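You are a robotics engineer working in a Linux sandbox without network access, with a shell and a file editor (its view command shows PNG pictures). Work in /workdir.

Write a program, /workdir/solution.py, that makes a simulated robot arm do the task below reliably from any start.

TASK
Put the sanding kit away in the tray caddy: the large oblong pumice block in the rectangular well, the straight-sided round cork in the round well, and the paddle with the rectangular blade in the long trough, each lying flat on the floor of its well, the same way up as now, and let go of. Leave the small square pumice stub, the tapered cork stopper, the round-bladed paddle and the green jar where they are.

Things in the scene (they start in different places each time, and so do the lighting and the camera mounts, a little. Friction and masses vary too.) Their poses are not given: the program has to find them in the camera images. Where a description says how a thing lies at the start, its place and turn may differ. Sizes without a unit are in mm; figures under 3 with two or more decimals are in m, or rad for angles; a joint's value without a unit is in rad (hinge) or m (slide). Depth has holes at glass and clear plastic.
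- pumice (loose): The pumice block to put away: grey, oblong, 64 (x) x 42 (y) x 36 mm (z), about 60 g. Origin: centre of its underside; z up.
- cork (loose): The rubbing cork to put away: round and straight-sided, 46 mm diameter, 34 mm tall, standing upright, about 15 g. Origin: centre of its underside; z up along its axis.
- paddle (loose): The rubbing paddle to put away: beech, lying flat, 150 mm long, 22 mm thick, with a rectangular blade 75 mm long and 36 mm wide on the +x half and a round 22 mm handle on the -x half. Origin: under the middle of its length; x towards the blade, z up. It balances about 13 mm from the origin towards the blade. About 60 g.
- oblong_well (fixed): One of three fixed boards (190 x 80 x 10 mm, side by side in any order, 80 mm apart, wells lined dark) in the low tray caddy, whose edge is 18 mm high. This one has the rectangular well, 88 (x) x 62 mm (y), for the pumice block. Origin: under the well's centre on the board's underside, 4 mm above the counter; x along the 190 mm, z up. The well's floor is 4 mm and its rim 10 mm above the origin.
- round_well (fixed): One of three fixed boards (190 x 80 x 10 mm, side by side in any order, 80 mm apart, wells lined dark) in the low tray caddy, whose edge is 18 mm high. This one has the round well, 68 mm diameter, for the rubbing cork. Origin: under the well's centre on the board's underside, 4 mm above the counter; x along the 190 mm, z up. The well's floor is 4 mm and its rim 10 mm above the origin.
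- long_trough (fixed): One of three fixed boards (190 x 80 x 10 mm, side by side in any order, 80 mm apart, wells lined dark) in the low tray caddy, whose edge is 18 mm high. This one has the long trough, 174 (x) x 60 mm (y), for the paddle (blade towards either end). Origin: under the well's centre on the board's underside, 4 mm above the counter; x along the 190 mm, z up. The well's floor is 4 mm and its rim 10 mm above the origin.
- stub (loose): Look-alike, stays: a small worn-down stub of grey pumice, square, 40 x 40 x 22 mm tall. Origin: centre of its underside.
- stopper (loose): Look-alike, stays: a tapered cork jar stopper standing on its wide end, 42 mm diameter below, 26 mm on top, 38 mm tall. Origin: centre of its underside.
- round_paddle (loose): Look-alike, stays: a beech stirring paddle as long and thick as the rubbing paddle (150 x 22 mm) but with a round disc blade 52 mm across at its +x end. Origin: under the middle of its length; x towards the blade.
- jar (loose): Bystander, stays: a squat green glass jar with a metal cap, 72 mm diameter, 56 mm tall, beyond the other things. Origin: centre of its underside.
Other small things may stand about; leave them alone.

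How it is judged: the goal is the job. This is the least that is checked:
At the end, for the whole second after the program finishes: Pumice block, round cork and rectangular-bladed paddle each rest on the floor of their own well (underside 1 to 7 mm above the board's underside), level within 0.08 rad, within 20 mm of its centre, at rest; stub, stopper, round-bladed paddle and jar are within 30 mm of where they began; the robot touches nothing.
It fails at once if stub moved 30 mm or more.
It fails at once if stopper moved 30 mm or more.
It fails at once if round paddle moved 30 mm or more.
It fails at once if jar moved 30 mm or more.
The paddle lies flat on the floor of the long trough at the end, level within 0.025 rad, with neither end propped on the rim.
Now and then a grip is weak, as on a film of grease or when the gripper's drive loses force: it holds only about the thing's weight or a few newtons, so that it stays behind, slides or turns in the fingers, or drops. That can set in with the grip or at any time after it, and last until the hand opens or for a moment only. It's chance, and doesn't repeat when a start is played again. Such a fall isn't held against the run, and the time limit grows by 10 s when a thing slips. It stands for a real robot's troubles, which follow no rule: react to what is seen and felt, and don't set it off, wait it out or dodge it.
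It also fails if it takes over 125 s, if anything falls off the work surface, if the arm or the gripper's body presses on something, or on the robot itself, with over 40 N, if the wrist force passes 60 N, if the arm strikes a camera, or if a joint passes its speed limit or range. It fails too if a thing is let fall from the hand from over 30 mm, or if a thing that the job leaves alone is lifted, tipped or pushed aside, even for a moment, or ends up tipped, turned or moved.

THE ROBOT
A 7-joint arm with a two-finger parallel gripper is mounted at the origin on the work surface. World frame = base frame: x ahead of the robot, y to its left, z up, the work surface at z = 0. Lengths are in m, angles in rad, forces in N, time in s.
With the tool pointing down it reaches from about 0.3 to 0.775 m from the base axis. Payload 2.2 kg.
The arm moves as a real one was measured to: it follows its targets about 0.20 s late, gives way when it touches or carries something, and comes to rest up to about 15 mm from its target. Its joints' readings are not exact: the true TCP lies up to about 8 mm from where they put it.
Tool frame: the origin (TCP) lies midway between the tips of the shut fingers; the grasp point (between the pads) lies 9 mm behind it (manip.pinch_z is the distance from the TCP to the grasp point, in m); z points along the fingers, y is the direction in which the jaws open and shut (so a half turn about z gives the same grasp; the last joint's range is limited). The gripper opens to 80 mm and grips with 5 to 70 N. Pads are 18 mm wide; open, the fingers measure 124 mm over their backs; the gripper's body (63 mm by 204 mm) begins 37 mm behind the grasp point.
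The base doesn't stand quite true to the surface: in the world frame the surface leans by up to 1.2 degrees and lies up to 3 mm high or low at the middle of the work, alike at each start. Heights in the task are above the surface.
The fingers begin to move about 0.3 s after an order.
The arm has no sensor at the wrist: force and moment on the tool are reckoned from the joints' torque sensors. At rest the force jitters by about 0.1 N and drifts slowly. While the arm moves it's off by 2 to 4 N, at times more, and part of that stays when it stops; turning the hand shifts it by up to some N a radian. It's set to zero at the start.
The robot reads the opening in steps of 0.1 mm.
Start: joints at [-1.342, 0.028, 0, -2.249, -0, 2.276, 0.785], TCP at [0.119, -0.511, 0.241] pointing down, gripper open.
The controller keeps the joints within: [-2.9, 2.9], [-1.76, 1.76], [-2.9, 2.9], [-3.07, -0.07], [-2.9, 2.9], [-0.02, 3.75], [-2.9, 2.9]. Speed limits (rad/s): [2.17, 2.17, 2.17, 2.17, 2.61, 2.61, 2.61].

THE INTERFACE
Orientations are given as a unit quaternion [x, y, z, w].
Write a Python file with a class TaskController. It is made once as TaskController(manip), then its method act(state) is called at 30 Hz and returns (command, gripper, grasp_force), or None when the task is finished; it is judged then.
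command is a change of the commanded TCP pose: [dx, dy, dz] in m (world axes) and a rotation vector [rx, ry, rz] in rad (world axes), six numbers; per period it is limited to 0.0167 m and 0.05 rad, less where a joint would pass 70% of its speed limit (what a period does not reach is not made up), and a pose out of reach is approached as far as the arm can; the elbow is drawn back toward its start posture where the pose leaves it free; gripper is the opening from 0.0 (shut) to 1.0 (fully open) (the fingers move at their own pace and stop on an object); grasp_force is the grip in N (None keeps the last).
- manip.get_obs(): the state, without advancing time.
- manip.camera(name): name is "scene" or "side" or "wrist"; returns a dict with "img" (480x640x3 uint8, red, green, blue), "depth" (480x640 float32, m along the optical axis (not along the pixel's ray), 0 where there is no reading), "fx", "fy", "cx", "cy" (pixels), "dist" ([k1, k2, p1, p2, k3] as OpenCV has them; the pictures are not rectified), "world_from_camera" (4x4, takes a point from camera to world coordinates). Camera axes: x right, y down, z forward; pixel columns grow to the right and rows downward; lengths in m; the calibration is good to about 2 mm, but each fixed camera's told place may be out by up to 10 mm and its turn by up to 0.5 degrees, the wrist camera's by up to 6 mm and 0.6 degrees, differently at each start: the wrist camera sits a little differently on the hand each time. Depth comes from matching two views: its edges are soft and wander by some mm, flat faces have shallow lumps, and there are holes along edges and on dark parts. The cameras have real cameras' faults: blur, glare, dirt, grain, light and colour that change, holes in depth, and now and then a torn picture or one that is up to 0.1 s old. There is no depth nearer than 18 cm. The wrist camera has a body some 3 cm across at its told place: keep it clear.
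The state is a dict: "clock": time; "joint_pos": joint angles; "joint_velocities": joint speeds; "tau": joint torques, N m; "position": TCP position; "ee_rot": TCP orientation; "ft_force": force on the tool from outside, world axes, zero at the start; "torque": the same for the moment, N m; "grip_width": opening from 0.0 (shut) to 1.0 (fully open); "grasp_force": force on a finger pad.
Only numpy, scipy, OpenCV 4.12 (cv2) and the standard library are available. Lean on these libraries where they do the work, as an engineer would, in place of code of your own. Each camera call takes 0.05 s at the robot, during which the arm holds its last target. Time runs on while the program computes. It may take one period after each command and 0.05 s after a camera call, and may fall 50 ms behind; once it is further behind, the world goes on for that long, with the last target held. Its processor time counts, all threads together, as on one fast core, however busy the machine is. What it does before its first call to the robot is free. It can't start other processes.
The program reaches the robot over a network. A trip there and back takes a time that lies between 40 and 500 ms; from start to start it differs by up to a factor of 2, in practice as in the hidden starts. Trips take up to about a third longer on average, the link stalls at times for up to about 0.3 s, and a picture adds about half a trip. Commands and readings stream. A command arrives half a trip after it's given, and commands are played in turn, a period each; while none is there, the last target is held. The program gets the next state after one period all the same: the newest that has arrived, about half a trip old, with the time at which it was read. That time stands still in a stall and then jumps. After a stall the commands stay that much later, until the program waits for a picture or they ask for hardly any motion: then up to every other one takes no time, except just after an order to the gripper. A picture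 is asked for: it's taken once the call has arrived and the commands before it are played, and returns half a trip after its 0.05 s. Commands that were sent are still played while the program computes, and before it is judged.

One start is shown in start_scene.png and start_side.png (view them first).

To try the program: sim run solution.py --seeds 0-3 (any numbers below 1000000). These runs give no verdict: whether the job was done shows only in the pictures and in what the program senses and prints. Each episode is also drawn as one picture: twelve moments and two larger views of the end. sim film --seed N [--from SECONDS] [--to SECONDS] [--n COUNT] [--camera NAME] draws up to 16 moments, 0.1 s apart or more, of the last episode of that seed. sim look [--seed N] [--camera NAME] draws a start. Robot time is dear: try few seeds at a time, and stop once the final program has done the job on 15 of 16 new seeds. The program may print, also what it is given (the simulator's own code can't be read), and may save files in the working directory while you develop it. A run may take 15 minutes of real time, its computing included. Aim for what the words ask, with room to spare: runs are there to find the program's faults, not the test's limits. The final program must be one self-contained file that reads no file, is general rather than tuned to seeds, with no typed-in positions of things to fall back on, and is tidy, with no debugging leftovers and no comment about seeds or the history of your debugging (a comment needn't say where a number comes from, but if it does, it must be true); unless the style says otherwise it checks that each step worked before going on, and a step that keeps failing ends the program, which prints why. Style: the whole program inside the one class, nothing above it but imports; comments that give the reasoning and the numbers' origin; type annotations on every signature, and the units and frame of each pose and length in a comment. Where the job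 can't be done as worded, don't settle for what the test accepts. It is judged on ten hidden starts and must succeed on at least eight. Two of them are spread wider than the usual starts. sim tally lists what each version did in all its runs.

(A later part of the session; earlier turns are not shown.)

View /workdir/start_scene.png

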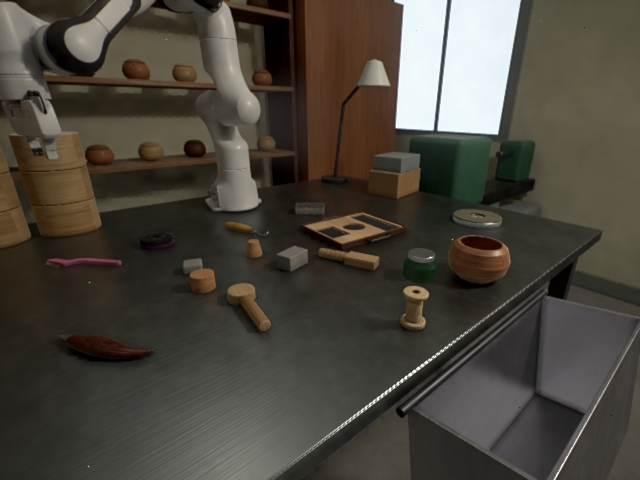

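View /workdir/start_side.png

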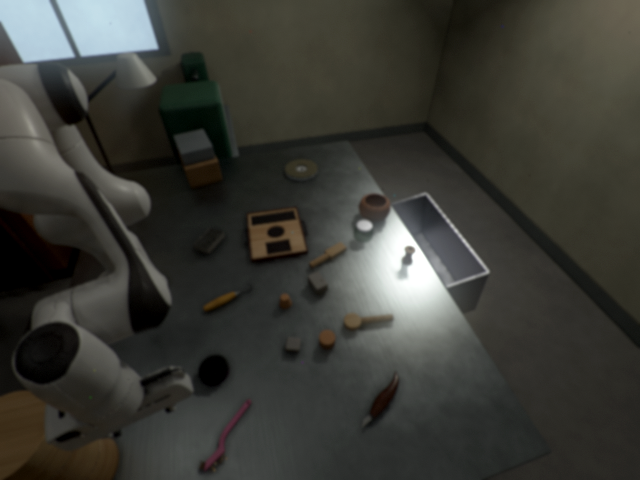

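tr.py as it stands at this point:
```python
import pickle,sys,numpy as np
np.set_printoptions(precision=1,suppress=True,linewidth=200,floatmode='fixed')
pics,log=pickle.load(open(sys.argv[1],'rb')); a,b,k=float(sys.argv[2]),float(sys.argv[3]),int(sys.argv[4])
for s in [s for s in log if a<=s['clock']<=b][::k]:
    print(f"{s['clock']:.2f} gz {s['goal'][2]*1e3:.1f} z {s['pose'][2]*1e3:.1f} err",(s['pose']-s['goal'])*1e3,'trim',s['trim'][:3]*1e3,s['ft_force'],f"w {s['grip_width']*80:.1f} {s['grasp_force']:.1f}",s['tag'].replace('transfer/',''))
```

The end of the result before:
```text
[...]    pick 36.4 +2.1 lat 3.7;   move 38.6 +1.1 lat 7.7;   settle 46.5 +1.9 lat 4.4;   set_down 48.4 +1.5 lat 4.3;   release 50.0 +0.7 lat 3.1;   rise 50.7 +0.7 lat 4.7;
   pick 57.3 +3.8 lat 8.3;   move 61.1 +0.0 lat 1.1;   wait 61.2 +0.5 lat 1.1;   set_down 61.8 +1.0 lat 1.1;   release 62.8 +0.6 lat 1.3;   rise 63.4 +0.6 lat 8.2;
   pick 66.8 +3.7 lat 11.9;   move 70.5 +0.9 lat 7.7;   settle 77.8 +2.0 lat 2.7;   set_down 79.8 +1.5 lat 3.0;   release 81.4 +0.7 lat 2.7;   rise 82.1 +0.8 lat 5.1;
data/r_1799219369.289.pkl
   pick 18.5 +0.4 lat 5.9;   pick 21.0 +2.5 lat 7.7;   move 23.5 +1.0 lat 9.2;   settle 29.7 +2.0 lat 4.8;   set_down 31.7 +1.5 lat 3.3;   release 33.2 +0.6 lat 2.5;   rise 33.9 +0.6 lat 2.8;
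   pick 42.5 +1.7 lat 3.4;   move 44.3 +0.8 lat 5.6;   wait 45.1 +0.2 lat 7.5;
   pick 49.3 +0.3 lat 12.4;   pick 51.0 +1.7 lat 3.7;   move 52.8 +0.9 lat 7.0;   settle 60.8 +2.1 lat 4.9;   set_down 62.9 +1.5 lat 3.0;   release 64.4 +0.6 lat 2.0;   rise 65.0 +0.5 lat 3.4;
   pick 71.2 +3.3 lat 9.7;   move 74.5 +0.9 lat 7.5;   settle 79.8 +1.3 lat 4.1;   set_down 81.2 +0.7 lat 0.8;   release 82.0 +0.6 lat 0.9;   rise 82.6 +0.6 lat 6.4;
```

```bash
cd /workdir; python tr.py data/r_1799219369.289.pkl 18.2 25 3;echo;  python tr.py data/r_1799219369.289.pkl 60 65.6 4; echo; python tr.py data/r_1799219363.815.pkl 22 28 4
```

```text
18.23 gz 56.3 z 103.9 err [ 1.1  1.8 47.6  9.8  7.3 -4.7] trim [0.0 0.0 0.0] [0.8 2.3 1.7] w 70.1 0.0 pick/move
18.32 gz 56.3 z 77.7 err [-1.9  2.6 21.3  6.4  8.8 -4.1] trim [0.0 0.0 0.0] [-0.4  2.8  0.3] w 70.1 0.0 pick/settle/wait
18.43 gz 56.3 z 58.8 err [-3.9  3.0  2.5  4.6  9.6 -4.3] trim [0.0 0.0 0.0] [-1.0  2.2 -0.2] w 70.1 0.0 pick/settle/wait
18.52 gz 56.3 z 49.7 err [-4.9  3.2 -6.6  4.2  9.5 -4.9] trim [0.0 0.0 0.0] [-0.8  2.2 -0.7] w 70.1 0.0 pick/settle/wait
18.62 gz 56.3 z 48.6 err [-4.7  3.1 -7.8  4.1  7.4 -5.4] trim [ 0.3 -0.2  0.5] [-1.1  2.4  0.5] w 70.1 0.0 pick/settle/wait
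18.73 gz 56.3 z 49.1 err [-3.9  2.7 -7.3  3.4  4.2 -5.7] trim [ 1.0 -0.7  1.8] [-0.7  1.9  0.3] w 70.1 0.0 pick/settle/wait
18.82 gz 56.3 z 49.2 err [-3.5  2.7 -7.1  4.0  2.7 -6.0] trim [ 1.7 -1.2  3.1] [-1.0  2.4 -0.1] w 70.1 0.0 pick/settle/wait
18.93 gz 56.3 z 50.1 err [-2.3  2.2 -6.2  3.8 -0.3 -6.2] trim [ 2.2 -1.6  4.3] [-1.1  2.9 -0.4] w 70.1 0.0 pick/settle/wait
18.97 gz 56.3 z 50.8 err [-1.4  1.7 -5.5  3.1 -2.1 -6.2] trim [ 2.3 -1.8  4.9] [-1.3  3.2 -0.6] w 70.1 0.0 pick/settle/wait
18.97 gz 56.3 z 50.8 err [-1.4  1.7 -5.5  3.1 -2.1 -6.2] trim [ 2.3 -1.8  4.9] [-1.3  3.2 -0.6] w 70.1 0.0 pick/settle/wait
19.23 gz 56.3 z 55.5 err [ 3.3 -1.1 -0.8  1.3 -7.7 -4.3] trim [ 1.8 -1.7  5.2] [-1.3  3.1 -0.9] w 70.1 0.0 pick/settle/wait
19.32 gz 56.3 z 56.2 err [ 3.8 -1.5 -0.2  0.9 -7.6 -3.3] trim [ 1.2 -1.4  5.2] [-1.2  3.3 -1.0] w 70.1 0.0 pick/settle/wait
19.43 gz 56.3 z 56.4 err [ 4.0 -1.7  0.1  0.3 -6.9 -1.2] trim [ 0.5 -1.1  5.2] [-1.0  3.0 -1.2] w 70.1 0.0 pick/settle/wait
19.52 gz 56.3 z 56.4 err [ 3.9 -1.7  0.1 -0.1 -6.4  1.0] trim [-0.3 -0.8  5.2] [-1.1  3.2 -1.2] w 70.1 0.0 pick/settle/wait
19.62 gz 56.3 z 56.4 err [ 3.8 -1.9  0.0 -1.7 -5.1  4.5] trim [-0.9 -0.5  5.2] [-1.5  3.2 -1.1] w 70.1 0.0 pick/settle/wait
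19.73 gz 56.3 z 56.4 err [ 3.6 -2.2  0.0 -3.7 -3.5  8.4] trim [-1.6 -0.1  5.2] [-1.3  2.9 -0.9] w 70.1 0.0 pick/settle/wait
19.82 gz 56.3 z 56.4 err [ 3.4 -2.3  0.0 -5.3 -2.1 11.7] trim [-2.2  0.3  5.2] [-0.9  3.1 -1.0] w 70.1 0.0 pick/settle/wait
19.92 gz 56.3 z 56.3 err [ 3.0 -2.2  0.0 -6.0 -0.9 13.7] trim [-2.8  0.7  5.2] [-0.8  3.1 -1.2] w 70.1 0.0 pick/settle/wait
20.02 gz 56.3 z 56.3 err [ 2.4 -1.9 -0.1 -6.0  0.3 15.0] trim [-3.3  1.0  5.2] [-0.5  3.0 -1.3] w 70.1 0.0 pick/settle/wait
20.12 gz 56.3 z 56.2 err [ 1.8 -1.5 -0.1 -5.3  0.9 14.7] trim [-3.6  1.3  5.2] [-0.7  2.6 -1.5] w 70.1 0.0 pick/settle/wait
20.23 gz 56.3 z 56.2 err [ 1.2 -1.0 -0.1 -4.2  1.3 10.9] trim [-3.9  1.5  5.2] [-0.8  2.7 -1.8] w 70.1 0.0 pick/settle/wait
20.32 gz 56.1 z 56.2 err [ 0.7 -0.5  0.1 -2.8  1.4  4.8] trim [-4.0  1.6  5.3] [-0.7  2.3 -1.6] w 70.1 0.0 pick/move
20.43 gz 53.2 z 56.2 err [ 0.3  0.0  3.0 -1.1  1.1 -0.6] trim [-4.1  1.7  5.3] [-0.6  2.0 -1.7] w 70.1 0.0 pick/move
20.52 gz 47.7 z 56.2 err [-0.2  0.4  8.6  0.8  0.5 -5.0] trim [-4.1  1.6  5.3] [-0.3  1.8 -1.8] w 70.1 0.0 pick/move
20.62 gz 40.4 z 56.3 err [-0.6  0.5 15.8  2.7 -0.3 -8.5] trim [-4.0  1.5  5.3] [-0.3  1.8 -1.9] w 70.1 0.0 pick/move
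20.73 gz 32.6 z 56.1 err [ -1.1   0.6  23.5   4.5  -0.8 -10.8] trim [-3.9  1.4  5.3] [ 0.0  1.7 -1.8] w 70.1 0.0 pick/move
20.82 gz 25.0 z 55.4 err [ -1.9   1.1  30.3   7.0  -0.1 -11.7] trim [-3.6  1.3  5.3] [-0.4  1.6 -1.3] w 70.1 0.0 pick/move
20.93 gz 18.8 z 53.7 err [ -2.6   1.8  34.9  10.3   1.0 -12.4] trim [-3.1  1.0  5.3] [-0.5  2.0 -0.5] w 70.1 0.0 pick/move
21.02 gz 14.9 z 49.6 err [ -3.4   2.5  34.7  13.1   2.1 -12.9] trim [-2.6  0.6  5.3] [ 0.1  3.1 -0.3] w 70.1 0.0 pick/move
21.12 gz 14.1 z 42.9 err [ -4.3   3.1  28.8  13.9   2.9 -11.8] trim [-2.1  0.3  5.3] [ 0.0  3.1 -0.4] w 70.1 0.0 pick/settle/wait
21.23 gz 14.1 z 34.7 err [ -5.5   3.7  20.7  13.7   4.1 -10.0] trim [-2.1  0.3  5.3] [-1.3  2.2  0.1] w 70.1 0.0 pick/settle/wait
21.32 gz 14.1 z 27.0 err [-6.3  4.2 12.9 12.1  5.7 -7.0] trim [-2.1  0.3  5.3] [-0.3  2.7 -0.6] w 70.1 0.0 pick/settle/wait
21.43 gz 14.1 z 21.1 err [-6.4  4.0  7.0  9.4  7.0 -2.4] trim [-2.1  0.3  5.3] [ 0.2  2.6 -1.0] w 70.1 0.0 pick/settle/wait
21.52 gz 14.1 z 18.0 err [-5.9  3.5  3.9  6.9  7.7  1.4] trim [-1.4 -0.2  4.7] [-0.3  2.1 -0.2] w 70.1 0.0 pick/settle/wait
21.62 gz 14.1 z 17.2 err [-5.2  2.9  3.1  5.6  7.6  3.2] trim [-0.4 -0.7  4.1] [-0.1  2.0 -0.1] w 70.1 0.0 pick/settle/wait
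21.73 gz 14.1 z 17.6 err [-4.5  2.5  3.6  4.4  6.8  4.2] trim [ 0.4 -1.2  3.5] [-0.3  1.8  0.0] w 70.1 0.0 pick/settle/wait
21.82 gz 14.1 z 18.0 err [-4.1  2.3  3.9  3.6  6.1  5.1] trim [ 1.2 -1.6  2.9] [-0.2  1.8 -0.3] w 70.1 0.0 pick/settle/wait
21.93 gz 14.1 z 18.2 err [-3.7  2.1  4.1  3.1  5.6  5.6] trim [ 1.9 -2.0  2.1] [-0.2  1.5 -0.3] w 70.1 0.0 pick/settle/wait
22.02 gz 14.1 z 18.2 err [-3.1  1.9  4.1  2.5  4.7  5.8] trim [ 2.5 -2.4  1.4] [-0.2  1.0 -0.4] w 70.1 0.0 pick/settle/wait
22.12 gz 14.1 z 18.0 err [-2.5  1.5  3.9  1.8  3.7  6.0] trim [ 3.0 -2.7  0.7] [ 0.1  1.4 -0.3] w 70.1 0.0 pick/settle/wait
22.23 gz 14.1 z 17.3 err [-1.7  1.1  3.2  1.0  2.6  6.2] trim [ 3.3 -2.9  0.0] [ 0.0  1.8 -0.1] w 70.1 0.0 pick/settle/wait
22.32 gz 14.1 z 16.5 err [-1.0  0.7  2.4  0.2  1.7  5.9] trim [ 3.5 -3.0 -0.4] [-0.1  1.6  0.2] w 70.1 0.0 pick/settle/wait
22.43 gz 14.1 z 15.7 err [-0.4  0.4  1.6 -0.3  0.9  3.5] trim [ 3.6 -3.1 -0.8] [-0.1  1.0 -0.1] w 70.1 0.0 pick/settle/wait
22.52 gz 14.1 z 14.8 err [ 0.2  0.2  0.7 -0.8  0.2  0.1] trim [ 3.6 -3.2 -0.9] [-0.4  0.7 -0.2] w 70.1 0.0 pick/wait
22.62 gz 14.1 z 14.1 err [ 0.7  0.0 -0.0 -1.1 -0.4 -3.8] trim [ 3.6 -3.2 -0.9] [-0.5  0.2 -0.3] w 70.1 0.0 pick/wait
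22.73 gz 14.1 z 13.4 err [ 1.2 -0.0 -0.6 -1.2 -0.8 -6.6] trim [ 3.6 -3.2 -0.9] [-0.5  0.3  0.0] w 70.1 0.0 pick/wait
22.82 gz 14.1 z 13.0 err [ 1.5 -0.1 -1.1 -1.1 -1.2 -8.3] trim [ 3.6 -3.2 -0.9] [-0.4  0.4  0.1] w 70.1 0.0 pick/wait
22.93 gz 14.1 z 12.7 err [ 1.6 -0.2 -1.4 -0.9 -1.5 -9.3] trim [ 3.6 -3.2 -0.9] [-0.4  0.4  0.2] w 70.1 0.0 pick/wait
23.02 gz 14.1 z 12.6 err [ 1.7 -0.3 -1.5 -0.6 -1.8 -9.9] trim [ 3.6 -3.2 -0.9] [-0.4  0.6  0.4] w 70.1 0.0 pick/wait
23.12 gz 14.1 z 12.6 err [  1.7  -0.3  -1.5  -0.3  -2.1 -10.3] trim [ 3.6 -3.2 -0.9] [-0.6  0.5  0.6] w 66.0 0.0 pick/wait
23.23 gz 14.1 z 12.6 err [  1.8  -0.3  -1.5  -0.1  -2.4 -10.7] trim [ 3.6 -3.2 -0.9] [-0.6  0.5  0.6] w 56.9 0.0 pick/wait
23.32 gz 14.1 z 12.6 err [  1.8  -0.3  -1.5   0.2  -2.6 -10.9] trim [ 3.6 -3.2 -0.9] [-0.7  0.6  0.4] w 46.9 0.0 pick/wait
23.43 gz 14.1 z 12.6 err [  1.8  -0.3  -1.5   0.4  -2.8 -11.2] trim [ 3.6 -3.2 -0.9] [-0.7  0.5  0.6] w 44.6 30.0 pick/wait
23.52 gz 14.4 z 12.6 err [  1.8  -0.3  -1.8   0.7  -3.0 -11.5] trim [ 3.5 -3.1 -0.9] [-0.8  0.4  0.7] w 44.6 30.0 move
23.62 gz 18.1 z 12.6 err [  1.8  -0.3  -5.5   0.9  -3.2 -11.7] trim [ 3.2 -3.1 -0.9] [-0.8  0.5  0.6] w 44.6 30.0 move
23.73 gz 25.1 z 12.6 err [  1.9  -0.3 -12.5   1.1  -3.3 -11.9] trim [ 2.9 -3.0 -0.9] [-0.9  0.4  0.7] w 44.6 30.0 move
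23.82 gz 34.2 z 12.6 err [  1.9  -0.3 -21.6   1.1  -3.4 -12.0] trim [ 2.5 -3.0 -0.9] [-0.9  0.5  0.8] w 44.6 30.0 move
23.93 gz 43.9 z 12.6 err [  1.8  -0.3 -31.3   0.7  -3.1 -10.6] trim [ 2.2 -2.9 -0.9] [-0.8  0.6  0.9] w 44.6 30.0 move
24.02 gz 52.9 z 12.9 err [  1.9  -0.5 -40.0  -0.8  -2.5  -7.3] trim [ 1.9 -2.9 -0.9] [-0.8  1.1  0.1] w 44.6 30.0 move
24.12 gz 59.9 z 15.5 err [  2.8  -1.5 -44.5  -5.1  -4.4  -2.8] trim [ 1.4 -2.7 -0.9] [-0.3  1.0 -0.3] w 44.6 30.0 move
24.23 gz 63.7 z 21.5 err [  4.3  -2.7 -42.2  -9.4  -6.1   2.2] trim [ 0.8 -2.3 -0.9] [ 1.3  1.4 -0.4] w 44.6 30.0 move
24.32 gz 63.9 z 30.4 err [  5.8  -3.9 -33.5 -12.0  -6.4   6.6] trim [ 0.5 -2.1 -0.9] [ 0.3  0.9 -1.0] w 44.6 30.0 move
24.43 gz 63.9 z 40.8 err [  6.9  -5.1 -23.2 -13.3  -6.6   8.9] trim [ 0.5 -2.1 -0.9] [ 0.2  0.3 -0.5] w 44.6 30.0 move
24.52 gz 63.9 z 50.2 err [  7.0  -6.2 -13.7 -13.6  -6.5   9.6] trim [ 0.5 -2.1 -0.9] [ 0.1  0.3 -1.0] w 44.6 30.0 move
24.62 gz 63.9 z 56.5 err [  6.2  -7.1  -7.5 -13.0  -5.9   9.1] trim [ 0.5 -2.1 -0.9] [0.9 0.2 0.3] w 44.6 30.0 move
24.73 gz 63.9 z 59.9 err [  4.8  -8.1  -4.1 -12.7  -5.5   8.5] trim [ 0.5 -2.1 -0.9] [ 0.6 -0.4  0.1] w 44.6 30.0 move
24.82 gz 63.9 z 59.9 err [  3.4  -9.3  -4.0 -11.7  -4.1   8.7] trim [ 0.5 -2.1 -0.9] [ 0.1 -0.5  0.3] w 44.6 30.0 move
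24.93 gz 63.9 z 58.8 err [  2.1 -10.7  -5.1  -9.9  -1.8   9.3] trim [ 0.5 -2.1 -0.9] [ 0.9 -0.8  0.7] w 44.6 30.0 move

60.02 gz 84.5 z 83.1 err [-4.1 -1.1 -1.4 -0.9  5.0 -5.0] trim [-2.8  2.2  0.7] [-0.5  1.1 -0.0] w 41.6 29.9 settle/wait
60.15 gz 80.1 z 83.0 err [-4.1 -0.8  2.9 -0.9  5.1 -4.8] trim [-1.8  2.4  0.7] [-0.8  1.2 -0.1] w 41.6 29.9 move
60.28 gz 69.4 z 82.9 err [-4.1 -0.7 13.5 -1.4  5.1 -4.2] trim [-0.8  2.6  0.7] [-0.9  0.9 -0.1] w 41.6 29.9 move
60.42 gz 56.3 z 80.4 err [-4.6 -1.3 24.1 -5.3  6.5 -2.2] trim [0.2 2.8 0.7] [-0.0  1.3  1.3] w 41.6 29.9 move
60.55 gz 44.6 z 72.7 err [-4.9 -1.5 28.1 -9.1  5.9 -0.6] trim [1.4 3.2 0.7] [0.5 1.5 1.2] w 41.6 29.9 move
60.68 gz 38.3 z 60.2 err [ -5.0  -1.1  21.9 -11.2   4.6   1.5] trim [2.6 3.5 0.7] [-0.5  1.9 -0.2] w 41.6 29.9 move
60.82 gz 38.0 z 46.8 err [ -4.6  -0.7   8.8 -11.5   3.7   2.4] trim [2.9 3.6 0.7] [ 0.1  1.5 -0.7] w 41.6 29.9 settle/wait
60.95 gz 38.0 z 37.3 err [ -3.3  -0.5  -0.7 -10.2   3.2   2.6] trim [2.9 3.6 0.7] [-0.7  1.0 -0.4] w 41.6 29.9 settle/wait
61.08 gz 38.0 z 34.2 err [-1.7 -0.6 -3.7 -8.7  2.7  2.5] trim [2.9 3.6 0.7] [-1.6  0.4 -1.1] w 41.6 29.9 settle/wait
61.22 gz 38.0 z 35.0 err [-0.3 -0.3 -3.0 -7.0  0.9  2.4] trim [3.1 3.7 1.5] [-1.1  0.2 -0.7] w 41.6 29.9 settle/wait
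61.35 gz 38.0 z 35.6 err [ 0.3  0.3 -2.3 -5.4 -0.1  2.7] trim [3.0 3.6 2.1] [-0.7  0.4 -0.9] w 41.6 29.9 settle/wait
61.48 gz 38.0 z 35.7 err [ 0.3  0.6 -2.2 -2.4  1.1  2.6] trim [2.9 3.5 2.7] [-0.6 -0.0 -0.8] w 41.6 29.9 settle/wait
61.62 gz 38.0 z 35.8 err [ 0.5  0.8 -2.1  1.0  1.8  1.3] trim [2.8 3.3 3.2] [-0.9 -0.3 -0.7] w 41.6 29.9 settle/wait
61.75 gz 38.0 z 36.0 err [ 0.9  0.8 -2.0  3.9  1.5 -0.1] trim [2.6 3.1 3.7] [-1.1 -0.2 -0.8] w 41.6 29.9 settle/wait
61.88 gz 38.0 z 36.1 err [ 1.3  0.8 -1.8  5.3  0.5 -1.7] trim [2.4 2.9 4.1] [-1.1  0.1 -0.5] w 41.6 29.9 settle/wait
62.02 gz 38.0 z 36.1 err [ 1.5  0.5 -1.8  4.4 -0.6 -2.1] trim [2.0 2.8 4.6] [-1.0  0.2 -0.7] w 41.6 29.9 settle/wait
62.15 gz 38.0 z 36.0 err [ 1.5  0.6 -1.9  1.8 -1.8 -0.7] trim [1.6 2.7 5.0] [-0.7  0.4 -0.6] w 41.6 29.9 settle/wait
62.24 gz 38.0 z 36.0 err [ 1.4  0.8 -2.0 -0.1 -2.6  0.6] trim [1.4 2.5 5.4] [-0.6  0.6 -0.5] w 41.6 29.9 settle/wait
62.42 gz 38.0 z 36.2 err [ 1.2  1.3 -1.8 -2.2 -4.1  2.1] trim [1.1 2.3 5.8] [-0.3  0.5 -0.7] w 41.6 29.9 settle/wait
62.55 gz 38.0 z 36.6 err [ 1.3  1.4 -1.4 -2.2 -4.7  1.6] trim [0.8 1.9 6.2] [-0.3  0.5 -0.6] w 41.6 29.9 settle/wait
62.67 gz 38.0 z 37.0 err [ 1.6  1.4 -0.9 -1.1 -4.8 -0.5] trim [0.4 1.6 6.4] [-0.6  0.0 -0.4] w 41.6 29.9 settle/wait
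62.82 gz 38.0 z 37.5 err [ 1.8  1.4 -0.5  0.8 -4.5 -2.3] trim [0.0 1.3 6.6] [-0.5 -0.0 -1.0] w 41.6 29.9 settle/wait
62.95 gz 37.0 z 37.9 err [ 2.0  1.4  0.9  2.9 -4.0 -1.4] trim [-0.4  0.9  6.6] [-0.3  0.3 -1.0] w 41.6 29.9 set_down/move
63.08 gz 31.5 z 38.1 err [ 2.1  1.4  6.6  4.3 -3.6 -0.6] trim [-0.9  0.6  6.6] [-0.3  0.7 -0.8] w 41.6 29.9 set_down/move
63.22 gz 25.9 z 37.9 err [ 1.8  1.1 11.9  4.5 -2.7 -0.1] trim [-1.4  0.3  6.6] [-0.1  0.8 -0.6] w 41.6 29.9 set_down/move
63.35 gz 25.0 z 36.3 err [ 0.4 -0.0 11.4  2.6  0.5 -0.2] trim [-1.6  0.2  6.6] [ 0.8  0.9 -0.5] w 41.6 29.9 set_down/wait
63.48 gz 25.0 z 33.4 err [-0.8 -1.1  8.4 -0.3  4.5 -0.4] trim [-1.6  0.2  6.6] [1.0 0.4 1.0] w 41.6 29.9 set_down/wait
63.62 gz 25.0 z 30.1 err [-1.9 -1.8  5.1 -3.3  7.6  0.0] trim [-1.6  0.2  6.6] [ 1.5 -0.3  0.3] w 41.6 29.9 set_down/wait
63.75 gz 24.5 z 28.9 err [-2.4 -1.9  4.4 -4.5  8.2  0.7] trim [-1.2  0.5  6.6] [ 1.5 -0.7  0.4] w 41.6 29.9 set_down/move
63.88 gz 22.7 z 28.8 err [-2.4 -1.8  6.1 -4.8  7.9  0.7] trim [-0.6  1.0  6.6] [ 1.4 -0.6  0.6] w 41.6 29.9 set_down/move
64.02 gz 20.3 z 28.9 err [-2.2 -1.7  8.6 -4.6  7.2  0.3] trim [-0.0  1.4  6.6] [ 1.3 -0.7  0.6] w 41.6 29.9 set_down/move
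64.15 gz 17.7 z 28.4 err [-2.1 -1.5 10.7 -4.0  5.8 -0.2] trim [0.5 1.8 6.6] [ 1.2 -0.6  0.6] w 41.6 29.9 set_down/move
64.28 gz 15.8 z 26.7 err [-2.1 -1.2 11.0 -3.1  4.2 -0.4] trim [1.0 2.1 6.6] [ 1.2 -0.7  0.7] w 41.6 29.9 set_down/move
64.42 gz 19.3 z 25.3 err [-1.8 -1.0  6.0 -2.0  2.0 -0.8] trim [1.4 2.3 6.6] [ 0.0 -1.8  4.8] w 41.6 29.9 release/wait
64.55 gz 19.3 z 25.3 err [-1.5 -0.8  6.0 -1.2  0.6 -1.2] trim [1.4 2.3 6.6] [ 0.2 -1.5  3.3] w 41.6 29.9 release/wait
64.68 gz 19.3 z 25.3 err [-1.4 -0.8  6.0 -0.8  0.4 -1.6] trim [1.4 2.3 6.6] [ 0.2 -1.4  3.2] w 41.6 29.9 release/wait
64.82 gz 19.3 z 25.3 err [-1.5 -0.8  6.0 -0.7  0.4 -1.9] trim [1.4 2.3 6.6] [ 0.3 -1.4  3.0] w 41.6 29.9 release/wait
64.95 gz 19.3 z 25.3 err [-1.5 -0.7  6.0 -0.7  0.4 -2.1] trim [1.4 2.3 6.6] [ 1.0 -0.9  0.7] w 50.0 0.0 release/wait
65.08 gz 25.0 z 25.3 err [-1.5 -0.6  0.3 -0.8  0.4 -2.2] trim [1.6 2.4 6.6] [ 1.4 -0.6  0.9] w 53.8 0.0 rise
65.21 gz 47.2 z 25.3 err [ -1.5  -0.6 -21.9  -0.8   0.4  -2.4] trim [2.0 2.6 6.6] [ 1.2 -0.5  0.5] w 53.9 0.0 rise
65.35 gz 80.7 z 25.9 err [ -1.3  -0.4 -54.8  -0.3  -0.3  -2.4] trim [2.3 2.7 6.6] [ 0.7 -0.3 -0.4] w 53.9 0.0 rise
65.48 gz 119.4 z 34.8 err [  1.4   0.9 -84.6   3.9  -7.1  -0.1] trim [2.3 2.6 6.6] [-0.7 -0.5 -2.5] w 53.9 0.0 rise

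22.01 gz 12.8 z 12.3 err [ 0.3 -0.4 -0.5 -1.8  0.3 -6.3] trim [ 3.2  0.2 -0.0] [4.8 0.9 2.1] w 61.7 0.0 pick/wait
22.15 gz 12.8 z 12.3 err [ 0.4 -0.2 -0.5 -2.1  0.3 -6.2] trim [ 3.2  0.2 -0.0] [4.8 0.8 2.1] w 47.8 0.0 pick/wait
22.28 gz 12.8 z 12.3 err [ 0.4 -0.2 -0.5 -2.4  0.4 -6.2] trim [ 3.2  0.2 -0.0] [4.8 0.8 2.3] w 44.6 30.0 pick/wait
22.42 gz 14.1 z 12.3 err [ 0.4 -0.1 -1.7 -2.7  0.4 -6.1] trim [ 3.2  0.2 -0.0] [4.8 0.8 2.3] w 44.8 15.6 move
22.54 gz 22.3 z 12.3 err [ 0.4 -0.1 -9.9 -3.0  0.4 -6.0] trim [ 3.1  0.2 -0.0] [4.8 0.8 2.2] w 45.0 14.7 move
22.68 gz 34.7 z 12.4 err [  0.5   0.0 -22.4  -3.3   0.4  -4.7] trim [ 3.0  0.2 -0.0] [4.9 0.7 2.0] w 45.0 14.7 move
22.82 gz 47.2 z 14.2 err [  1.6   0.3 -33.0  -4.3  -2.9  -1.3] trim [ 2.7  0.2 -0.0] [5.0 1.0 0.7] w 45.0 14.7 move
22.94 gz 55.4 z 21.0 err [  4.0   0.3 -34.4  -5.2  -6.8   2.5] trim [ 2.0  0.1 -0.0] [ 6.0 -0.2 -0.8] w 45.0 14.7 move
23.08 gz 56.6 z 34.0 err [  7.2  -1.1 -22.6  -4.8  -8.7   5.0] trim [ 1.4  0.1 -0.0] [ 6.2 -0.4  1.1] w 45.0 14.7 move
23.22 gz 56.6 z 46.1 err [ 10.6 -12.6 -10.5  -4.1  -9.5   5.1] trim [ 1.4  0.1 -0.0] [ 5.7 -0.5  1.9] w 45.0 14.7 move
23.35 gz 56.6 z 52.8 err [ 14.1 -33.1  -3.9  -4.2 -11.6   3.7] trim [ 1.4  0.1 -0.0] [ 4.9 -1.5  1.8] w 45.0 14.7 move
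23.48 gz 56.6 z 53.0 err [ 16.7 -56.3  -3.7  -3.5  -7.1   0.8] trim [ 1.4  0.1 -0.0] [ 5.4 -2.6  1.6] w 45.0 14.7 move
23.61 gz 56.6 z 51.1 err [ 19.3 -74.2  -5.5  -3.0   0.1  -0.4] trim [ 1.4  0.1 -0.0] [ 5.6 -2.6 -0.7] w 45.0 14.7 move
23.75 gz 56.6 z 49.8 err [ 22.1 -81.4  -6.8  -3.1   3.0   1.0] trim [ 1.4  0.1 -0.0] [ 5.3 -2.6  0.4] w 45.0 14.7 move
23.88 gz 56.6 z 49.6 err [ 24.1 -85.4  -7.0  -3.4   4.0   3.0] trim [ 1.4  0.1 -0.0] [ 5.5 -0.6  1.0] w 45.0 14.7 move
24.01 gz 56.6 z 49.9 err [ 23.7 -82.4  -6.7  -3.8   4.4   4.8] trim [ 1.4  0.1 -0.0] [ 4.6 -0.5  0.3] w 45.0 14.7 move
24.15 gz 56.6 z 50.6 err [ 20.7 -72.8  -6.0  -3.9   4.3   5.8] trim [ 1.4  0.1 -0.0] [ 5.3 -2.4  0.7] w 45.0 14.7 move
24.28 gz 56.6 z 51.3 err [ 16.7 -61.0  -5.3  -3.9   4.0   6.3] trim [ 1.4  0.1 -0.0] [ 6.2 -0.3  0.3] w 45.0 14.7 move
24.42 gz 56.6 z 51.7 err [ 10.8 -44.4  -4.9  -3.3   3.3   6.3] trim [ 1.4  0.1 -0.0] [ 6.2 -0.2  0.0] w 45.0 14.7 move
24.55 gz 56.6 z 51.9 err [  2.8 -23.5  -4.8  -2.4   3.2   6.0] trim [ 1.4  0.1 -0.0] [ 6.0 -0.9 -0.5] w 45.0 14.7 settle/wait
24.68 gz 56.6 z 53.1 err [-1.4 -7.5 -3.5  0.1 -0.4  5.5] trim [ 1.4  0.1 -0.0] [6.2 0.6 0.1] w 45.0 14.7 settle/wait
24.81 gz 56.6 z 54.9 err [-1.7  0.8 -1.7  2.8 -5.5  4.8] trim [ 1.4  0.1 -0.0] [ 6.1 -0.0 -0.3] w 45.0 14.7 settle/wait
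24.95 gz 54.6 z 55.5 err [-1.0  1.5  0.9  3.5 -7.1  3.8] trim [ 1.5 -0.1 -0.0] [ 5.8 -0.7 -0.7] w 45.0 14.7 move
25.08 gz 43.2 z 55.5 err [-1.0  1.5 12.3  3.5 -7.2  3.7] trim [ 1.7 -0.5 -0.0] [ 5.6 -0.7 -0.7] w 45.0 14.7 move
25.22 gz 33.5 z 54.7 err [-1.2  1.1 21.2  2.7 -5.9  3.3] trim [ 2.0 -0.8 -0.0] [ 5.8 -0.5  0.0] w 45.0 14.7 move
25.35 gz 32.9 z 49.3 err [-2.4 -0.3 16.3 -0.8  1.4  1.9] trim [ 2.0 -0.9 -0.0] [ 5.3 -1.1  0.6] w 45.0 14.7 settle/wait
25.48 gz 32.9 z 39.7 err [-3.1 -1.5  6.8 -3.0  6.8  0.1] trim [ 2.0 -0.9 -0.0] [ 5.4 -1.1 -0.1] w 45.0 14.7 settle/wait
25.62 gz 32.9 z 32.6 err [-2.9 -2.0 -0.3 -4.5 10.7 -1.1] trim [ 2.0 -0.9 -0.0] [ 5.9 -0.6 -0.3] w 45.0 14.7 settle/wait
25.75 gz 32.9 z 30.5 err [-2.1 -1.9 -2.4 -4.8 11.3 -1.4] trim [ 2.6 -0.4  0.5] [ 6.3 -0.4  0.2] w 45.0 14.7 settle/wait
25.88 gz 32.9 z 30.9 err [-1.2 -1.5 -2.0 -4.2  9.9 -1.6] trim [3.0 0.0 1.0] [ 6.3 -0.3  0.6] w 45.0 14.7 settle/wait
26.01 gz 32.9 z 31.3 err [-0.5 -1.3 -1.7 -3.4  8.2 -1.6] trim [3.2 0.3 1.4] [6.0 0.3 0.6] w 45.0 14.7 settle/wait
26.14 gz 32.9 z 31.5 err [ 0.1 -1.0 -1.4 -2.5  5.6 -1.4] trim [3.2 0.6 1.8] [6.4 0.3 0.4] w 45.0 14.7 settle/wait
26.28 gz 32.7 z 31.8 err [ 0.6 -0.5 -0.9 -1.6  2.7 -0.8] trim [3.1 0.7 2.0] [ 6.5  0.0 -0.1] w 45.0 14.7 set_down/move
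26.42 gz 28.1 z 32.0 err [ 1.0 -0.1  4.0 -0.9  0.3 -0.0] trim [2.9 0.8 2.0] [ 6.1 -0.1 -0.5] w 45.0 14.7 set_down/move
26.54 gz 22.0 z 32.2 err [ 1.2  0.3 10.2 -0.4 -1.3  0.5] trim [2.6 0.8 2.0] [ 5.8 -0.1 -0.5] w 45.0 14.7 set_down/move
26.68 gz 19.9 z 31.3 err [ 1.1  0.4 11.3 -0.4 -2.0  1.0] trim [2.4 0.7 2.0] [ 5.6  0.4 -0.0] w 45.0 14.7 set_down/wait
26.81 gz 19.9 z 27.5 err [ 0.3  0.1  7.6 -0.5 -1.9  1.2] trim [2.4 0.7 2.0] [5.8 1.1 0.6] w 45.0 14.7 set_down/wait
26.95 gz 19.9 z 22.5 err [-1.0 -0.5  2.5 -1.1 -0.1  1.3] trim [2.4 0.7 2.0] [ 5.2  1.3 -0.1] w 45.0 14.7 set_down/wait
27.08 gz 19.7 z 20.4 err [-1.3 -0.7  0.6 -1.5  0.5  1.2] trim [2.5 0.8 2.0] [5.1 1.3 1.0] w 45.0 14.7 set_down/move
27.21 gz 18.3 z 20.4 err [-0.8 -0.5  2.2 -1.4 -0.2  1.3] trim [2.8 0.9 2.0] [5.5 1.3 1.0] w 45.0 14.7 set_down/move
27.35 gz 15.9 z 20.6 err [-0.5 -0.4  4.7 -1.2 -0.9  1.4] trim [2.9 1.0 2.0] [5.5 1.4 1.3] w 45.0 14.7 set_down/move
27.48 gz 13.3 z 20.4 err [-0.4 -0.3  7.0 -1.1 -1.1  1.4] trim [3.0 1.1 2.0] [5.4 1.2 1.2] w 45.0 14.7 set_down/move
27.62 gz 11.2 z 19.5 err [-0.2 -0.3  8.3 -0.7 -1.8  1.2] trim [3.1 1.2 2.0] [5.1 1.0 2.7] w 45.0 14.7 set_down/move
27.74 gz 12.9 z 18.2 err [ 0.0 -0.3  5.3 -0.4 -2.5  1.0] trim [3.1 1.2 2.0] [5.4 0.5 2.8] w 45.0 14.7 release/wait
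27.88 gz 12.9 z 16.4 err [ 0.2 -0.3  3.5 -0.2 -2.6  0.8] trim [3.1 1.2 2.0] [4.2 0.2 7.8] w 44.7 30.0 release/wait
```

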